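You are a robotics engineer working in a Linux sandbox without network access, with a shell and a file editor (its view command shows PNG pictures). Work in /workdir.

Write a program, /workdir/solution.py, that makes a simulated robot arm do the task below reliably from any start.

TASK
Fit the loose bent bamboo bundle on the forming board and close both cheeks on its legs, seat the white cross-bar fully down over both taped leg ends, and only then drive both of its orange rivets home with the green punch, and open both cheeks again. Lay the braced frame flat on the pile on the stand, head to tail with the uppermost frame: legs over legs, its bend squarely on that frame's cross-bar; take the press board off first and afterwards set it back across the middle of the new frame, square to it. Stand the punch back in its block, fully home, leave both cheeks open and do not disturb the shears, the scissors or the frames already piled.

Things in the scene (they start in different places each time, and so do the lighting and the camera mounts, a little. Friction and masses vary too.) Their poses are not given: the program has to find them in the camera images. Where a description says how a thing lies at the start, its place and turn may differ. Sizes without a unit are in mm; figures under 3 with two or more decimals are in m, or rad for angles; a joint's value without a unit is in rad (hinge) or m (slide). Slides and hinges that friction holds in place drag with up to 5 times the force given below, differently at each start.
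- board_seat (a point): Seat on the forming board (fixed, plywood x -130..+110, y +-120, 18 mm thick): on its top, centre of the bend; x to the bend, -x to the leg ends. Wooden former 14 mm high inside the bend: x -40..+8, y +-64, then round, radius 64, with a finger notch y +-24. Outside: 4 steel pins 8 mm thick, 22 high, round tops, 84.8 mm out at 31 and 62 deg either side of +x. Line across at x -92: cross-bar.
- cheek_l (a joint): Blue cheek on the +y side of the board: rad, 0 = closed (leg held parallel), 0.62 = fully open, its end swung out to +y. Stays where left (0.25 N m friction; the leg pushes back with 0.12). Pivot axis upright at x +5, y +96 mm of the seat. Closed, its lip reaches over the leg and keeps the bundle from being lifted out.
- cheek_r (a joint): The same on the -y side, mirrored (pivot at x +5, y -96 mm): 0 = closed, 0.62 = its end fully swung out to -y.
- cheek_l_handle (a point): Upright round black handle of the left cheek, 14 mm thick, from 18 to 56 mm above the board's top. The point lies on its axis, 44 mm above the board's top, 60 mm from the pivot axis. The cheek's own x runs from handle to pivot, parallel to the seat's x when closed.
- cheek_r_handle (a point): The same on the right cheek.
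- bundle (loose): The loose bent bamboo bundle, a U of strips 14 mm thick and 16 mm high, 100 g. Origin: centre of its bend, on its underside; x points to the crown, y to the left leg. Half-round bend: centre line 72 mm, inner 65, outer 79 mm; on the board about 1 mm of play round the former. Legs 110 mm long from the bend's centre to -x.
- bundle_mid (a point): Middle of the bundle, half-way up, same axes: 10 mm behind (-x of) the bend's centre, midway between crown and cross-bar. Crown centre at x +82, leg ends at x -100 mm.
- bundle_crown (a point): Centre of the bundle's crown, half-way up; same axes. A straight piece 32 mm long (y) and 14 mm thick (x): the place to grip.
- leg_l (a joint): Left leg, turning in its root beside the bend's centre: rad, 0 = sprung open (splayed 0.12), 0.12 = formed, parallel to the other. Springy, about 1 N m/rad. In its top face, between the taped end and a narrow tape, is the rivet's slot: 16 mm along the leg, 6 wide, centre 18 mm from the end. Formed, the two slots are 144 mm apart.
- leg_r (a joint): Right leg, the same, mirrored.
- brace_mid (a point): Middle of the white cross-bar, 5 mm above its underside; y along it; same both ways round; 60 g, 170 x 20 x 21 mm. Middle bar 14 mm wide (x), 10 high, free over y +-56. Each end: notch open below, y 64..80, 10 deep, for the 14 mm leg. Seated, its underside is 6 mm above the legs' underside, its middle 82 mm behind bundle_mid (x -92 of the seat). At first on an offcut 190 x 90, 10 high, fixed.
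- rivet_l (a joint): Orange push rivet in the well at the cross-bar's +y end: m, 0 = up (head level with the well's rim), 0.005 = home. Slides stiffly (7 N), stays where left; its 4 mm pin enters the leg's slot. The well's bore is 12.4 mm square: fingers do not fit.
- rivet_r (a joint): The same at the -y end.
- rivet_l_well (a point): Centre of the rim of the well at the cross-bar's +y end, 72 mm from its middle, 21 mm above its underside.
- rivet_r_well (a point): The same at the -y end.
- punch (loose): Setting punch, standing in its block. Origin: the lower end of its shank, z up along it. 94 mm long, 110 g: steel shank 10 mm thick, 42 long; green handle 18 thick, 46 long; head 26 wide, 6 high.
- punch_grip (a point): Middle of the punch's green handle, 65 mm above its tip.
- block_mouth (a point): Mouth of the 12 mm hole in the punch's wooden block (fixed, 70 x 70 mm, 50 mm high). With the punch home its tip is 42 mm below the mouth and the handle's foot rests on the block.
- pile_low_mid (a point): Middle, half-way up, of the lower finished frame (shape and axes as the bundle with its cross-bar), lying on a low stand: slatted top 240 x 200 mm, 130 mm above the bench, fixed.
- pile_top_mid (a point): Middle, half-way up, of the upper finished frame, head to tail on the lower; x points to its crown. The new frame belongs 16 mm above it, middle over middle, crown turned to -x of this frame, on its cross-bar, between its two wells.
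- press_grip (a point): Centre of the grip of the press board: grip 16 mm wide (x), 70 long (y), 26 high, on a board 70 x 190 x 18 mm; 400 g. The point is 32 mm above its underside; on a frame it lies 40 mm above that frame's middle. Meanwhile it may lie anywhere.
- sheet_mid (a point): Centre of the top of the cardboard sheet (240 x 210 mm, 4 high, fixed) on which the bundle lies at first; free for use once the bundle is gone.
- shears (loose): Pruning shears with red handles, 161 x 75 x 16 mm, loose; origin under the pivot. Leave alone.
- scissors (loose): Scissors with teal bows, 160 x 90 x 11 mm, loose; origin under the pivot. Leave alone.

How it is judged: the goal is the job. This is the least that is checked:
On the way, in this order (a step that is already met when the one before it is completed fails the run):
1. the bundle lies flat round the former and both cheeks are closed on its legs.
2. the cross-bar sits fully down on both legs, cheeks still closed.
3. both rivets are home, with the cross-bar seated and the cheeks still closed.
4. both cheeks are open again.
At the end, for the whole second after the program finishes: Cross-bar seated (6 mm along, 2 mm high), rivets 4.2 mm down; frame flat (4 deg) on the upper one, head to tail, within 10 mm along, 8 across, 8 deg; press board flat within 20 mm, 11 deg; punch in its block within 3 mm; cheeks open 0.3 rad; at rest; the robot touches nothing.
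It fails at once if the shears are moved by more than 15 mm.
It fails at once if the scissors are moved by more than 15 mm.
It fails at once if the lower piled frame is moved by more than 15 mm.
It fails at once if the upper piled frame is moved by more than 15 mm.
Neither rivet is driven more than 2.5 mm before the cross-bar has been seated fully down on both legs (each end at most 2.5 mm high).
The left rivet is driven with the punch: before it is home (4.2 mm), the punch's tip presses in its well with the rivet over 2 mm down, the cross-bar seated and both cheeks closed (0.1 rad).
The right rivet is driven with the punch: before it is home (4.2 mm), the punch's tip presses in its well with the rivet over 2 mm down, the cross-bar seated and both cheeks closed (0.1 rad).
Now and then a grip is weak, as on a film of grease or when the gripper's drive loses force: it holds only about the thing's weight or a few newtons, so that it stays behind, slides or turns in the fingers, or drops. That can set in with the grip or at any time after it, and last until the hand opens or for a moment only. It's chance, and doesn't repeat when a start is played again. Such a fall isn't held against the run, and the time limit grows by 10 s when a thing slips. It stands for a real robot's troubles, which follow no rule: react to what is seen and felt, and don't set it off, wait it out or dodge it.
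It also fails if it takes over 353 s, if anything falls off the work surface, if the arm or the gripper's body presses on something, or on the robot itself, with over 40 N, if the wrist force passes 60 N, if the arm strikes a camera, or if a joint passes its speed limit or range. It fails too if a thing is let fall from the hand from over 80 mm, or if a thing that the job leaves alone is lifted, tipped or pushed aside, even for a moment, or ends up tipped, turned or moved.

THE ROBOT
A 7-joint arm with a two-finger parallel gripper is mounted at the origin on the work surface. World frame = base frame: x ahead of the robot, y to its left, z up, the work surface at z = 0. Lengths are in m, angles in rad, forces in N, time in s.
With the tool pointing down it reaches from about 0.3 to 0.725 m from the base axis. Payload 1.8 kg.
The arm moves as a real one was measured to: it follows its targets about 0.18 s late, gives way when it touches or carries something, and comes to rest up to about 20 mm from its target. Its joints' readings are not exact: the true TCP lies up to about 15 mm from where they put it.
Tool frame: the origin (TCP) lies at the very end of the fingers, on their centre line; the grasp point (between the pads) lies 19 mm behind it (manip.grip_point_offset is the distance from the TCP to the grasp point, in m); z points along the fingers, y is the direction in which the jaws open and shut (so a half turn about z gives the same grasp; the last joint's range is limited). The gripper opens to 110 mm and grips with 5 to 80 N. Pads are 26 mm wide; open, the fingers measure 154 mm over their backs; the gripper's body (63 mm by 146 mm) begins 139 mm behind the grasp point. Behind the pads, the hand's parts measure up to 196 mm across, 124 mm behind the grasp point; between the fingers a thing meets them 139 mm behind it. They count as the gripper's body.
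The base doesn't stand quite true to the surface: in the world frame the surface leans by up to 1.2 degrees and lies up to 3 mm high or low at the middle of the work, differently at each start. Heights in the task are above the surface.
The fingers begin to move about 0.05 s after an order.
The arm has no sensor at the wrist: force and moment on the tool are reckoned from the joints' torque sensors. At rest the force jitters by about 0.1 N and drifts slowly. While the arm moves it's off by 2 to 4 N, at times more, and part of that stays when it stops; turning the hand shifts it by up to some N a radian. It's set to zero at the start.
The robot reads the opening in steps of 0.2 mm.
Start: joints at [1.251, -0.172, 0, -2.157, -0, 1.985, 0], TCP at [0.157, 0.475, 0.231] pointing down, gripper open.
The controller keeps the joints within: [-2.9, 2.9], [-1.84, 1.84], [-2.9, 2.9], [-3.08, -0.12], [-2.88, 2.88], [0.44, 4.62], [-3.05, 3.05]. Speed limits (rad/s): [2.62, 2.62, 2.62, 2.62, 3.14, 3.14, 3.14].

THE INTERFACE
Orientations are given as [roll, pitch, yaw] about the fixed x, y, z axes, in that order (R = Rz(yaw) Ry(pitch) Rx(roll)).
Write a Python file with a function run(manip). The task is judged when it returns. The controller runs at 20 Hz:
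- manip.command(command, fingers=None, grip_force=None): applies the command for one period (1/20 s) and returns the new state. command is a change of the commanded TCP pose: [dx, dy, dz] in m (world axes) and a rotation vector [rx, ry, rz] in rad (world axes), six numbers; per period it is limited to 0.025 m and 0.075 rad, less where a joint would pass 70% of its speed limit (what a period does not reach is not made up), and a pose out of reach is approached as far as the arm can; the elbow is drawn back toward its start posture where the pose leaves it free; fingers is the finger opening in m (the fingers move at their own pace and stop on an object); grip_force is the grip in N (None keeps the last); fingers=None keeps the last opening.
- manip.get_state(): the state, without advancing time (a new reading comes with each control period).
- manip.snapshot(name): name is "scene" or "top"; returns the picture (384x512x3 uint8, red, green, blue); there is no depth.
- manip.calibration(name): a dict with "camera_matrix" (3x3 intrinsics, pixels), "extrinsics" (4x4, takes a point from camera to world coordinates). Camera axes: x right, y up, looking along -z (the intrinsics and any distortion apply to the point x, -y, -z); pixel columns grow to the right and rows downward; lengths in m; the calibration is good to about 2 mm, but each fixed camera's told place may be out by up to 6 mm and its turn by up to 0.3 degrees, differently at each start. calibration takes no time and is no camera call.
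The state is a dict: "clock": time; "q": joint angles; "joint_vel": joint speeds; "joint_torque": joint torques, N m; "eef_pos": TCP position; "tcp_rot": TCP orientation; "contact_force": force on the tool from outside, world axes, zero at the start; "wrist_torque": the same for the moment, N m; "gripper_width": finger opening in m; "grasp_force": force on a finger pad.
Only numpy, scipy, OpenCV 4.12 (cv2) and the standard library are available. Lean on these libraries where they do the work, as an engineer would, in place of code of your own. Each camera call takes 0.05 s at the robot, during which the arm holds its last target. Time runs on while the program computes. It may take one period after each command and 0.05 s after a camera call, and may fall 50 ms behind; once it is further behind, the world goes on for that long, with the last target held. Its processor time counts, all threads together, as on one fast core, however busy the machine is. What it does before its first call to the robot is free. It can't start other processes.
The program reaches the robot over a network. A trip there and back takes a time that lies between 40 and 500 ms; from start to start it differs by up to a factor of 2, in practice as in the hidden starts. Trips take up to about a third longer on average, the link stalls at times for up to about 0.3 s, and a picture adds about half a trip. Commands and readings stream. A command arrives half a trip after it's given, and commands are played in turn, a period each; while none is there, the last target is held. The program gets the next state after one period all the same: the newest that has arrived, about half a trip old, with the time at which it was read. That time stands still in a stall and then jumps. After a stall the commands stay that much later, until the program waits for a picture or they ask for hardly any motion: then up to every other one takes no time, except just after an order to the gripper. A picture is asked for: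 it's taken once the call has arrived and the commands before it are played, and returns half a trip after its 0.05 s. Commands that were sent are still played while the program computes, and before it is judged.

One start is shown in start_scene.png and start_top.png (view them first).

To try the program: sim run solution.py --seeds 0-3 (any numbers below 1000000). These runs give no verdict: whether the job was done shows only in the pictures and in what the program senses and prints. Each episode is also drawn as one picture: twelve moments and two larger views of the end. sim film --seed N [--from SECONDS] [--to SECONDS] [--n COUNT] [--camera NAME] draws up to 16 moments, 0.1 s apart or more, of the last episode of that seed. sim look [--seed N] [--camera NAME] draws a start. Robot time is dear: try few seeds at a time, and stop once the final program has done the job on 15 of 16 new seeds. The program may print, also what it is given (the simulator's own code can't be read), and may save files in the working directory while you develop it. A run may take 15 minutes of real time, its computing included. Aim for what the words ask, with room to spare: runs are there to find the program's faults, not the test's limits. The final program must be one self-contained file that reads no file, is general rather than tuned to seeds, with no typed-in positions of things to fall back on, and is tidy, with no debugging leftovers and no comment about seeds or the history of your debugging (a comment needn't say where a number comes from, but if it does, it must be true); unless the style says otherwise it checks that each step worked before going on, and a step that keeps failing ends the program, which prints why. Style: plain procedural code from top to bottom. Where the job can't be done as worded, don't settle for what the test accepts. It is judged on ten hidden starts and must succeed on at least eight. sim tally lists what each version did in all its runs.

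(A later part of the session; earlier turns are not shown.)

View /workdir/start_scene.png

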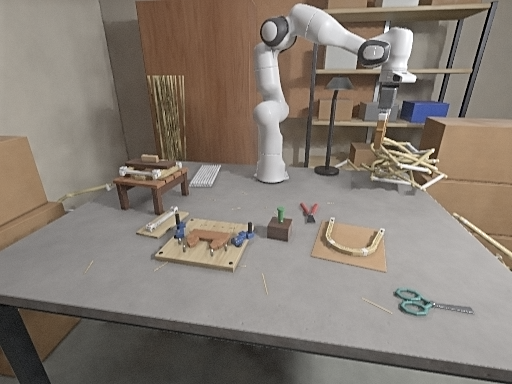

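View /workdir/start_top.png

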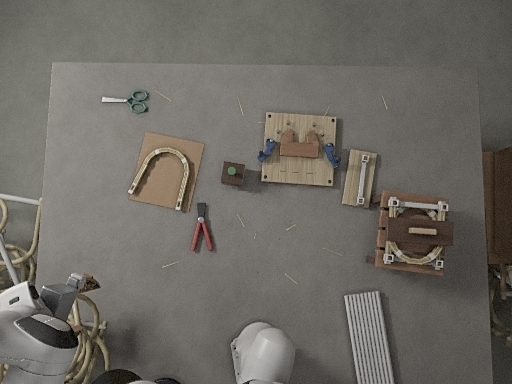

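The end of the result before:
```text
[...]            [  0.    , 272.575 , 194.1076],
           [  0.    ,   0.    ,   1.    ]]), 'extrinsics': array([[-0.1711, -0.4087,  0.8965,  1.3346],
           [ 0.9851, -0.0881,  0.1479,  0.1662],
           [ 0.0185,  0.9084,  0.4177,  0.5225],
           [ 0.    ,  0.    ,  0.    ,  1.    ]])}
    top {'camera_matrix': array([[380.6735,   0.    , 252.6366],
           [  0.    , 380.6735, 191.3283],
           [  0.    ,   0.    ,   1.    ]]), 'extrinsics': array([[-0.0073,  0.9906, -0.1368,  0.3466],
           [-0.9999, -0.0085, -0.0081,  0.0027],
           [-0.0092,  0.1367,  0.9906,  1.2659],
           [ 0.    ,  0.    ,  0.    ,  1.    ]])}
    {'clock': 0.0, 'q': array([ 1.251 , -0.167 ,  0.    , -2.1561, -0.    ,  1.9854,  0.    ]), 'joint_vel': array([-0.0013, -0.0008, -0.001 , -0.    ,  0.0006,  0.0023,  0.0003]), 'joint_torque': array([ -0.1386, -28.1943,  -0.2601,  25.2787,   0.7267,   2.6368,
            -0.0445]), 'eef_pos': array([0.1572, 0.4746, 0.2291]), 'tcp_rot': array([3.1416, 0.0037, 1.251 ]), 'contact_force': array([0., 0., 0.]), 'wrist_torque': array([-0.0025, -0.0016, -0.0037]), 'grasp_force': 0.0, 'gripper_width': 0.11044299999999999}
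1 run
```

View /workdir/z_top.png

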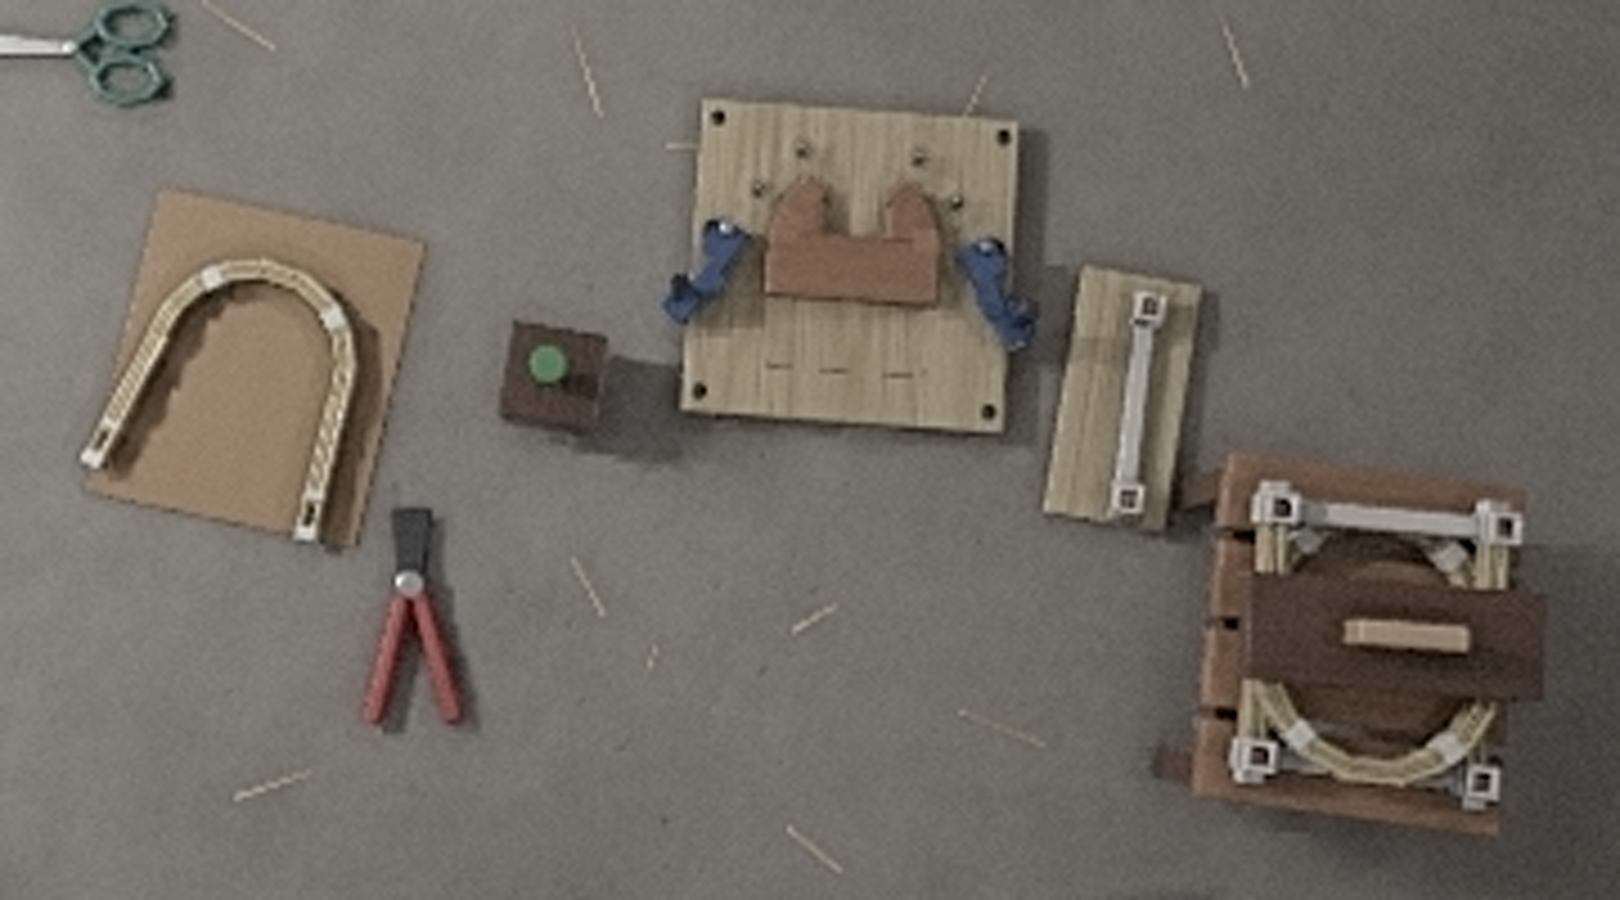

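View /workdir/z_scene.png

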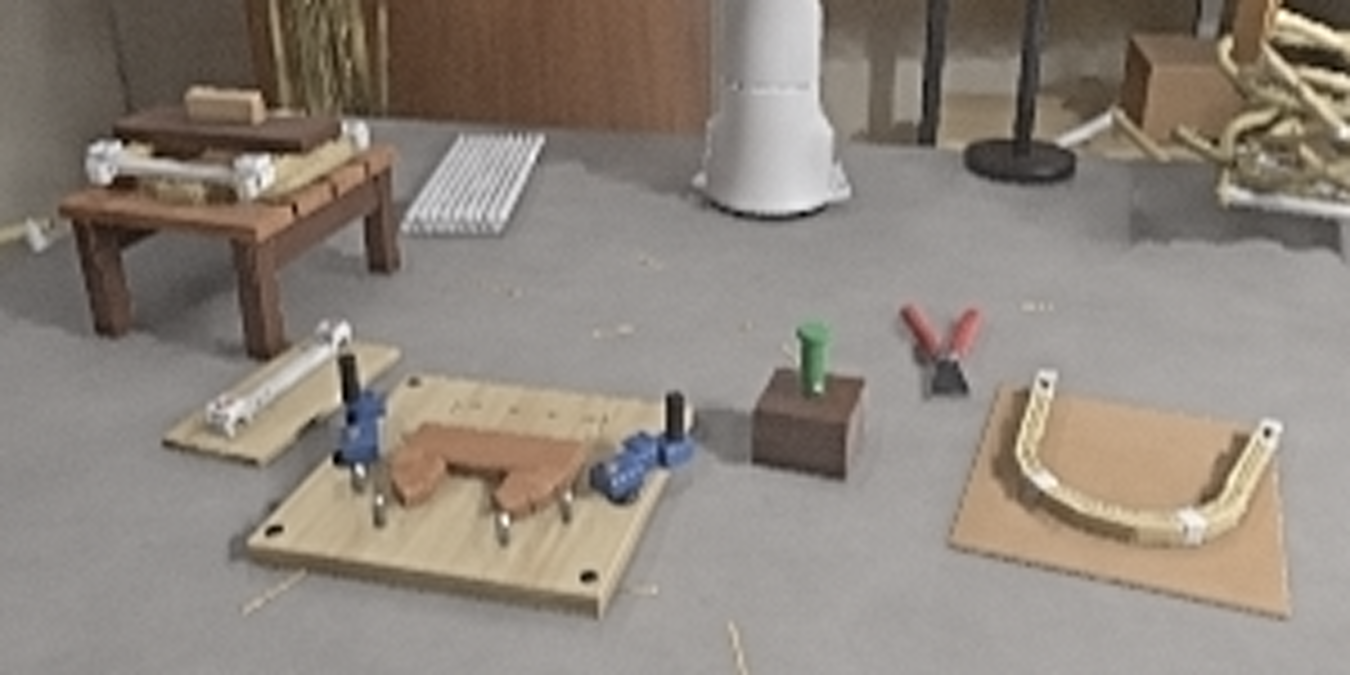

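```bash
cd /workdir; sim look --seed 1; sim look --seed 1 --camera top; sim look --seed 1 --camera foo; ls -la pics; sim tally
```

```text
picture: /workdir/pics/look_1.png
picture: /workdir/pics/look_2.png
total 552
drwxr-xr-x 2 agent agent   4096 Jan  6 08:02 .
drwxr-xr-x 3 agent agent   4096 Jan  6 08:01 ..
-rw-r--r-- 1 agent agent 270364 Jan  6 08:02 look_1.png
-rw-r--r-- 1 agent agent 278626 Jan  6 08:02 look_2.png
version 1, p0.py: 1 runs, on seeds 0; peak wrist force 0 N, highest fall 0 mm, largest shift of a thing to be left alone 0 mm
The program as it stands hasn't run.
refused: cameras: scene, top
```

```bash
cd /workdir; mkdir -p d; for s in $(seq 0 23); do for c in top scene; do f=$(sim look --seed $s --camera $c | awk '{print $2}'); mv $f d/look_${s}_$c.png; done; done
python3 -c "
import cv2,numpy as np
ims=[cv2.imread(f'd/look_{s}_top.png') for s in range(24)]
print(ims[0].shape)
for k in range(2):
  cv2.imwrite(f'm{k}.png',np.vstack([np.hstack(ims[12*k+r*4:12*k+r*4+4]) for r in range(3)]))
ims=[cv2.imread(f'd/look_{s}_scene.png') for s in range(12)]
cv2.imwrite(f'm2.png',np.vstack([np.hstack(ims[r*4:r*4+4]) for r in range(3)]))
"; sim tally
```

View /workdir/m0.png

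View /workdir/m1.png

View /workdir/m2.png

```text
(384, 512, 3)
version 1, p0.py: 1 runs, on seeds 0; peak wrist force 0 N, highest fall 0 mm, largest shift of a thing to be left alone 0 mm
The program as it stands hasn't run.
```

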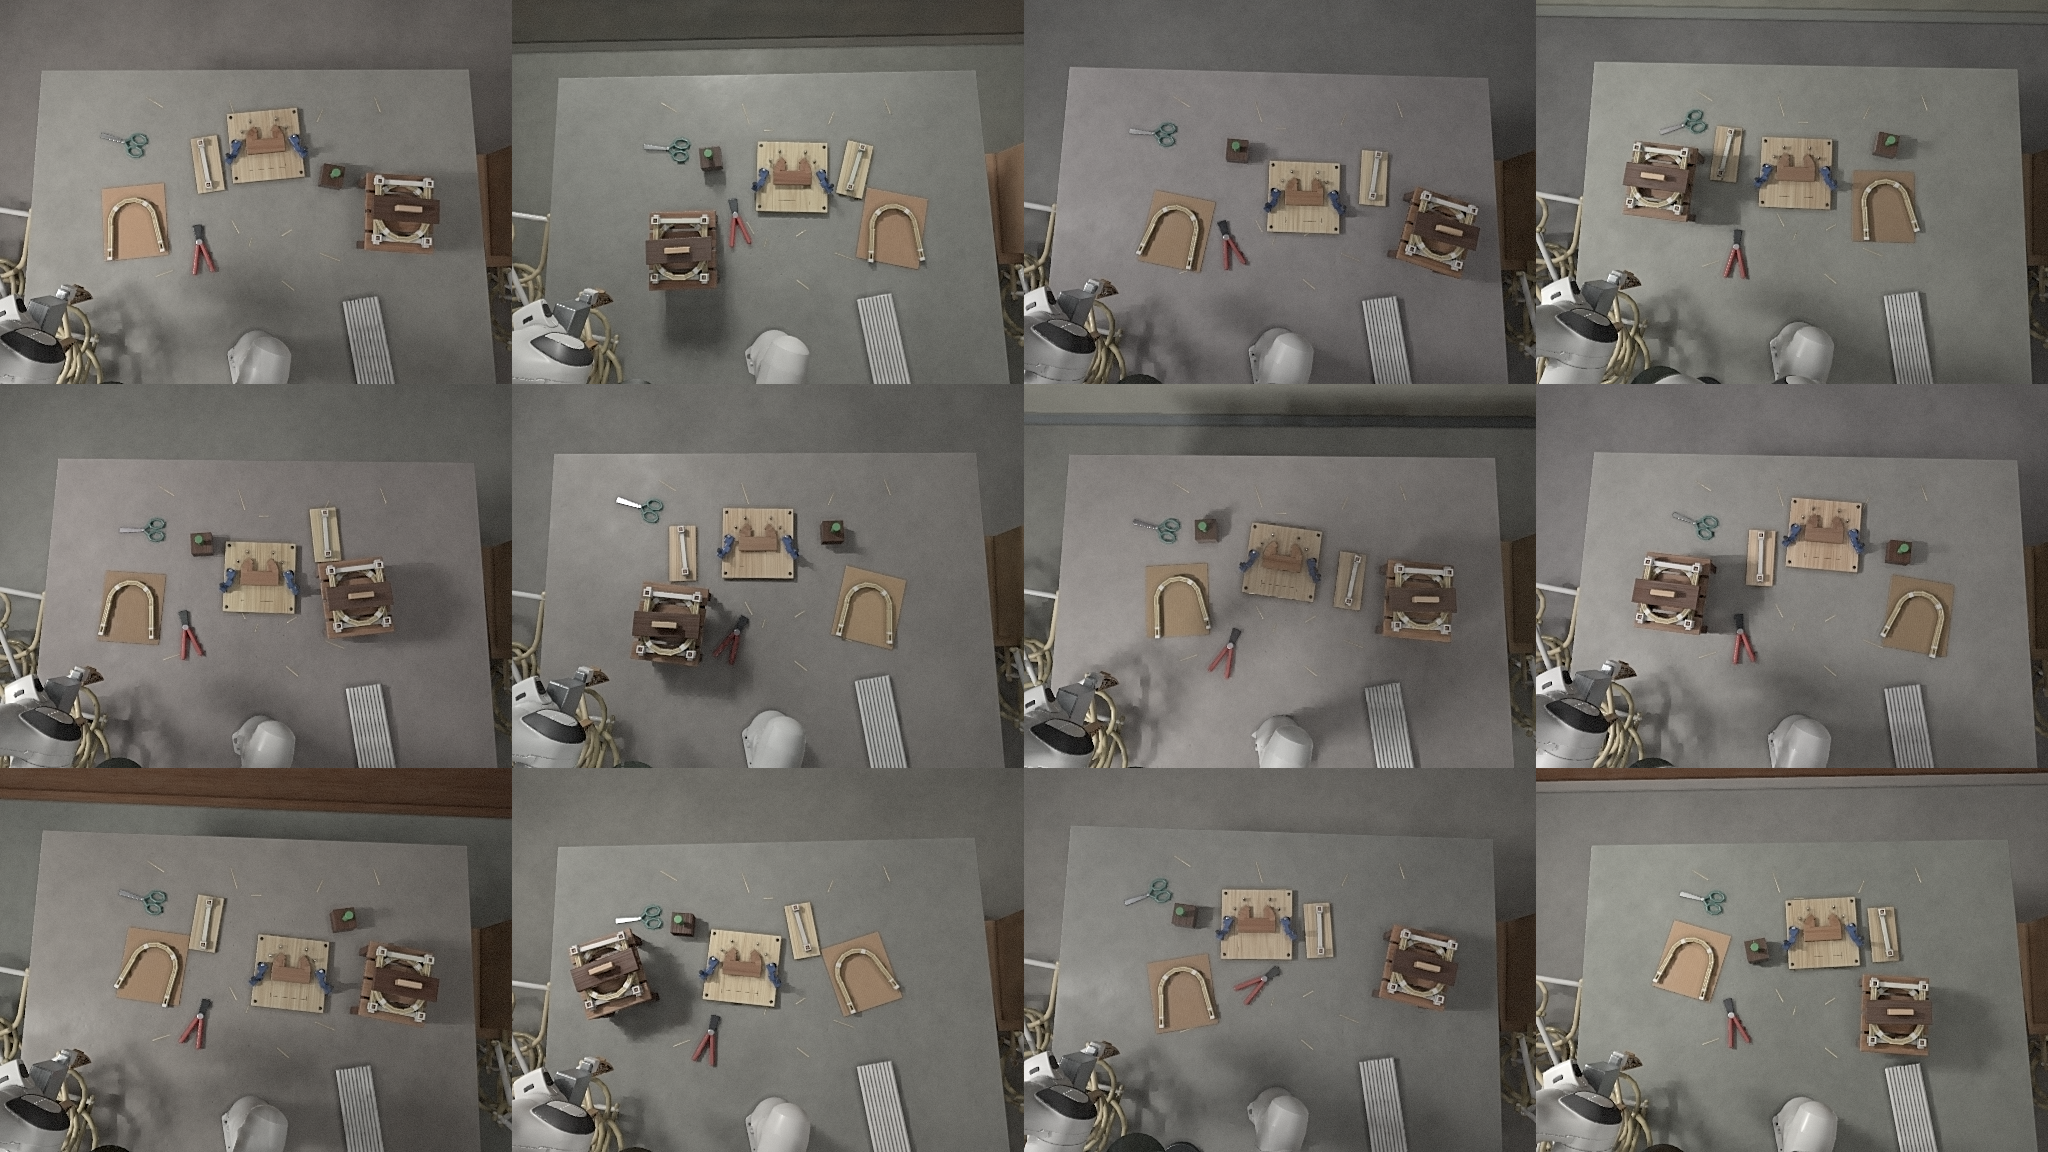

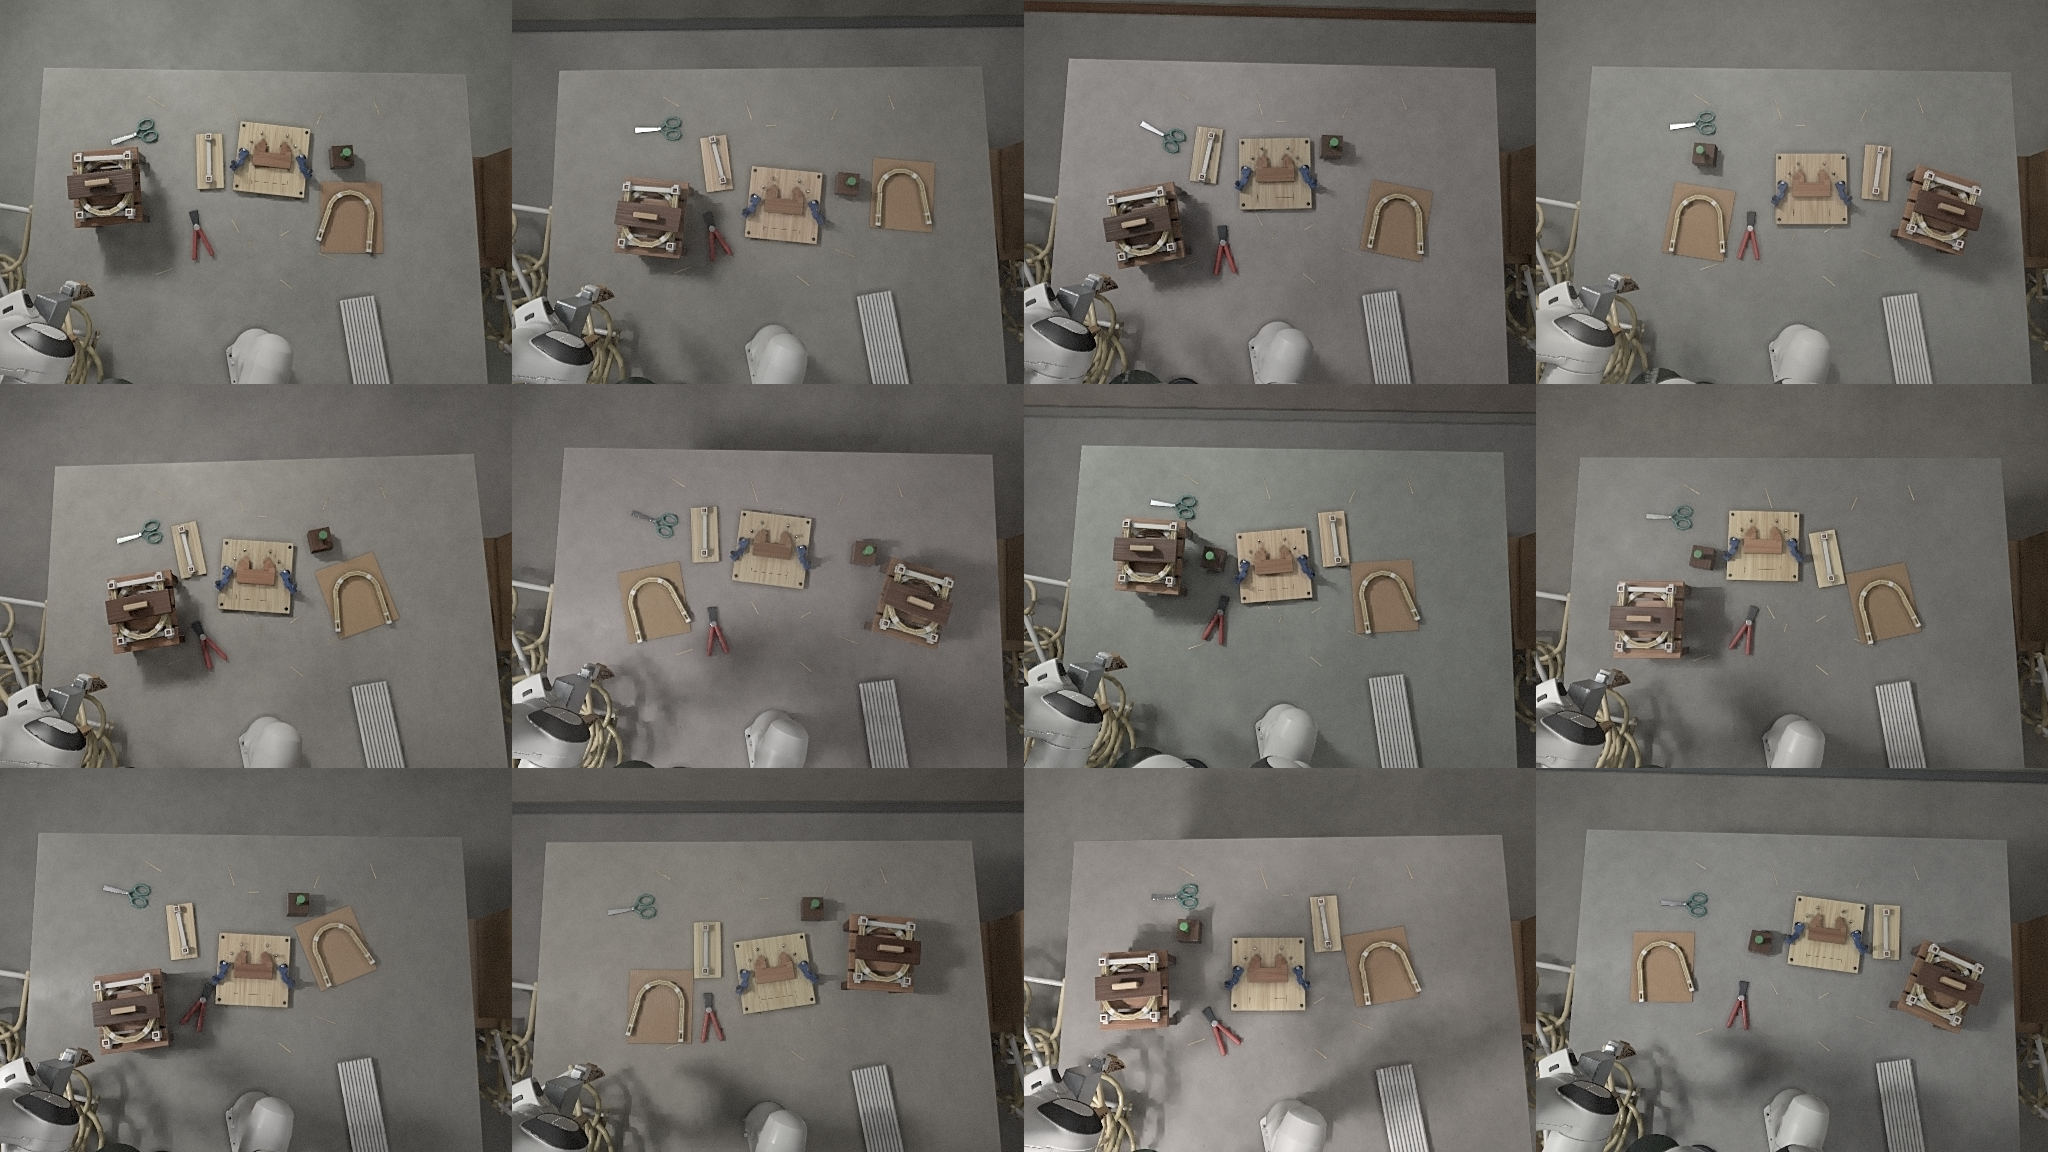

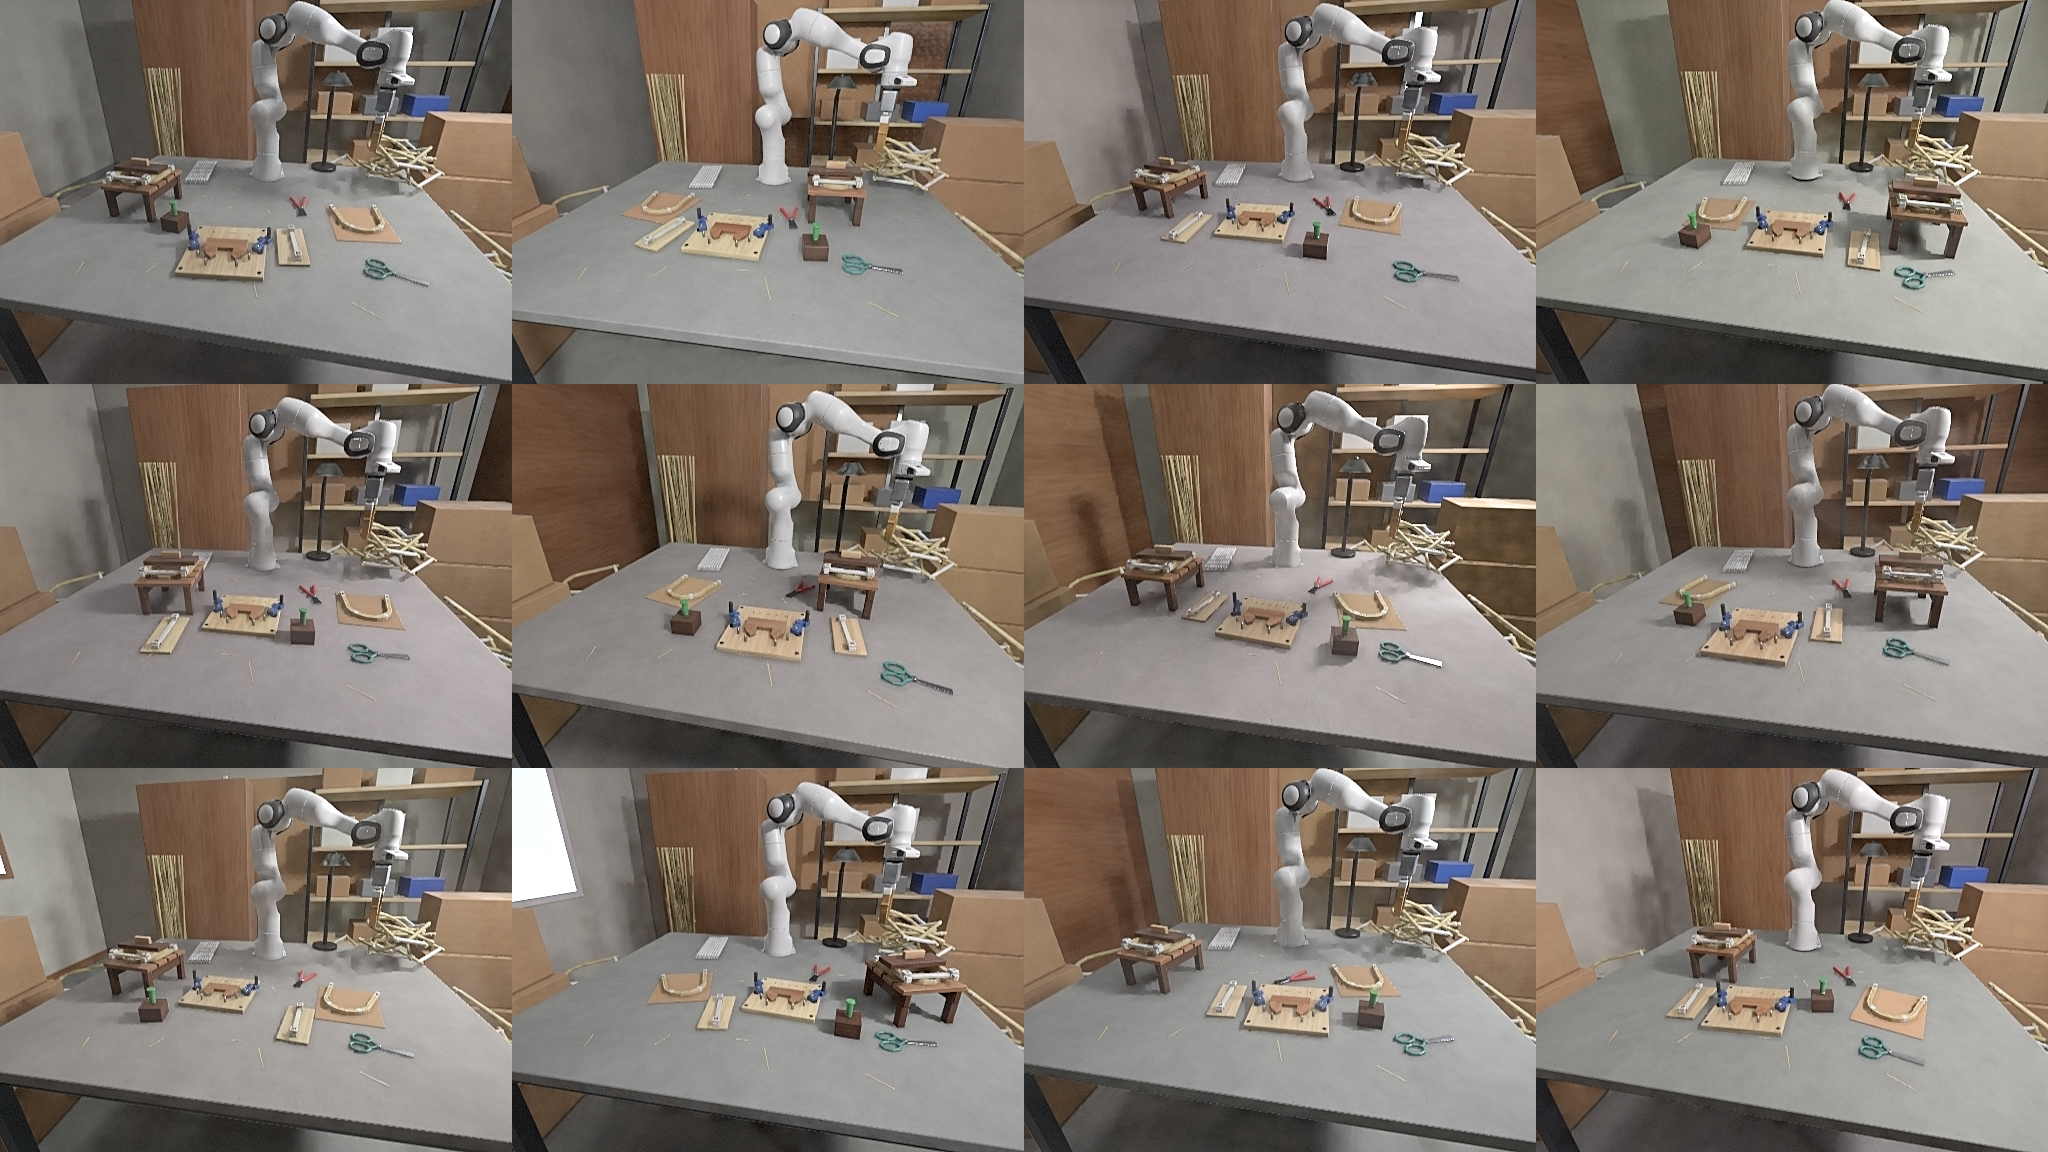

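```bash
cd /workdir; cat > e1.py <<'E'
import numpy as np, cv2, pickle, time
from scipy.spatial.transform import Rotation as Ro
def run(manip):
    log=[];shots=[]
    s=manip.get_state()
    P=[s['eef_pos'].copy(), Ro.from_euler('xyz',s['tcp_rot'])]
    def step(p,R,f=None):
        s=manip.command(np.r_[p-P[0],(R*P[1].inv()).as_rotvec()],fingers=f)
        P[0]=p.copy();P[1]=R
        log.append((p.copy(),R.as_rotvec(),s)); return s
    def go(p,yaw,T,f=None):
        p=np.array(p,float);R=Ro.from_euler('xyz',[np.pi,0,yaw]);p0,R0=P
        n=int(T*20);rv=(R*R0.inv()).as_rotvec()
        for i in range(1,n+1):
            u=i/n;u=u*u*(3-2*u)
            step(p0+(p-p0)*u,Ro.from_rotvec(rv*u)*R0,f)
    def hold(n,f=None):
        for i in range(n): step(P[0],P[1],f)
    def shot():
        a=manip.snapshot('scene');b=manip.snapshot('top');hold(1)
        shots.append((a,b,log[-1][2],len(log)))
    shot();shot()
    go([.5,0.1,.2],0,3);hold(30);shot()
    go([.55,0.0,.11],0,1.5);hold(30);shot()
    hold(20,0.02);shot()
    for ax in range(3):
        for sg in (1,-1):
            for k in range(40):
                p=P[0].copy();p[ax]+=sg*0.0004*(1 if ax<2 else 1);step(p,P[1])
            hold(15)
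    go([.55,0.0,.11],np.pi/2,2,0.11);hold(30);shot()
    go([.7,0.2,.25],0,2,0.11);hold(30);shot()
    go([.7,0.2,.25],np.pi/2,2,0.11);hold(30);shot()
    go([.45,-.3,.25],0,3,0.11);hold(30);shot()
    pickle.dump((log,shots,{n:manip.calibration(n) for n in('scene','top')}),open('d/e1.pk','wb'))
E
sim run e1.py --seeds 0
cat > plot.py <<'E'
import numpy as np, cv2
def plot(name,panels,W=1600,H=230):
    out=[]
    cols=[(0,0,255),(0,160,0),(255,0,0),(0,160,200),(200,0,200),(200,160,0),(0,0,0)]
    for title,t,Y in panels:
        Y=np.array(Y,float);Y=Y.reshape(len(t),-1);t=np.array(t)
        im=np.full((H,W,3),255,np.uint8);lo,hi=np.nanmin(Y),np.nanmax(Y);hi+=1e-9
        X=60+(t-t[0])/(t[-1]-t[0])*(W-70)
        for v in np.linspace(lo,hi,6):
            y=int(H-20-(v-lo)/(hi-lo)*(H-35));cv2.line(im,(60,y),(W,y),(225,)*3);cv2.putText(im,'%.4g'%v,(0,y+4),0,.4,(0,0,0))
        st=max(1,int((t[-1]-t[0])/25))
        for v in range(int(t[0])+1,int(t[-1])+1,st):
            x=int(60+(v-t[0])/(t[-1]-t[0])*(W-70));cv2.line(im,(x,0),(x,H-15),(235,)*3);cv2.putText(im,str(v),(x-5,H-3),0,.4,(0,0,0))
        for k in range(Y.shape[1]):
            cv2.polylines(im,[np.int32(np.c_[X,H-20-(Y[:,k]-lo)/(hi-lo)*(H-35)]*16)],False,cols[k%7],1,cv2.LINE_AA,4)
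        cv2.putText(im,title,(70,14),0,.5,(0,0,0));out.append(im)
    cv2.imwrite(name,np.vstack(out))
E
cat > a1.py <<'E'
import pickle,numpy as np,cv2
from plot import plot
from scipy.spatial.transform import Rotation as Ro
log,shots,cal=pickle.load(open('d/e1.pk','rb'))
t=np.arange(len(log))*.05
c=np.array([l[0] for l in log]);g=lambda k:np.array([l[2][k] for l in log])
p=g('eef_pos');re=(Ro.from_euler('xyz',g('tcp_rot'))*Ro.from_rotvec([l[1] for l in log]).inv()).as_rotvec()
plot('pl.png',[('err mm',t,np.clip((p-c)*1e3,-25,25)),('rot err deg',t,np.clip(np.degrees(re),-4,4)),('F',t,g('contact_force')),('clock-t',t,g('clock')-t),('w',t,g('gripper_width'))])
a,b=shots[4][3],shots[4][3]+330
plot('pl2.png',[(str(k),t[a:b],np.c_[c[a:b,k]-c[a,k],p[a:b,k]-c[a,k]]*1e3) for k in range(3)]+[('q',t[a:b],(g('q')[a:b]-g('q')[a])*1e3),('tau',t[a:b],g('joint_torque')[a:b]-g('joint_torque')[a])])
cv2.imwrite('m0.png',np.vstack([np.hstack([s[k] for s in shots[2+4*r:6+4*r]]+[0*shots[0][0]]*r) for r in range(2) for k in range(2)])[...,::-1])
print(np.std(shots[0][0].astype(float)-shots[1][0])/2**.5,np.std(shots[0][1].astype(float)-shots[1][1])/2**.5)
E
python3 a1.py
```

View /workdir/pl.png

View /workdir/pl2.png

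View /workdir/m0.png

```text
seed 0: ran (45.99 s, 0.07 s of it while the program computed)
  peaks (forces smoothed over 0.04 s; joint_speed as a share of its limit): {'wrist_N': 0.97, 'joint_speed': 0.44}
seed 0 drawn, picture: /workdir/pics/film_2_0.png
1 run
2.000176684732348 2.546342246611401
```

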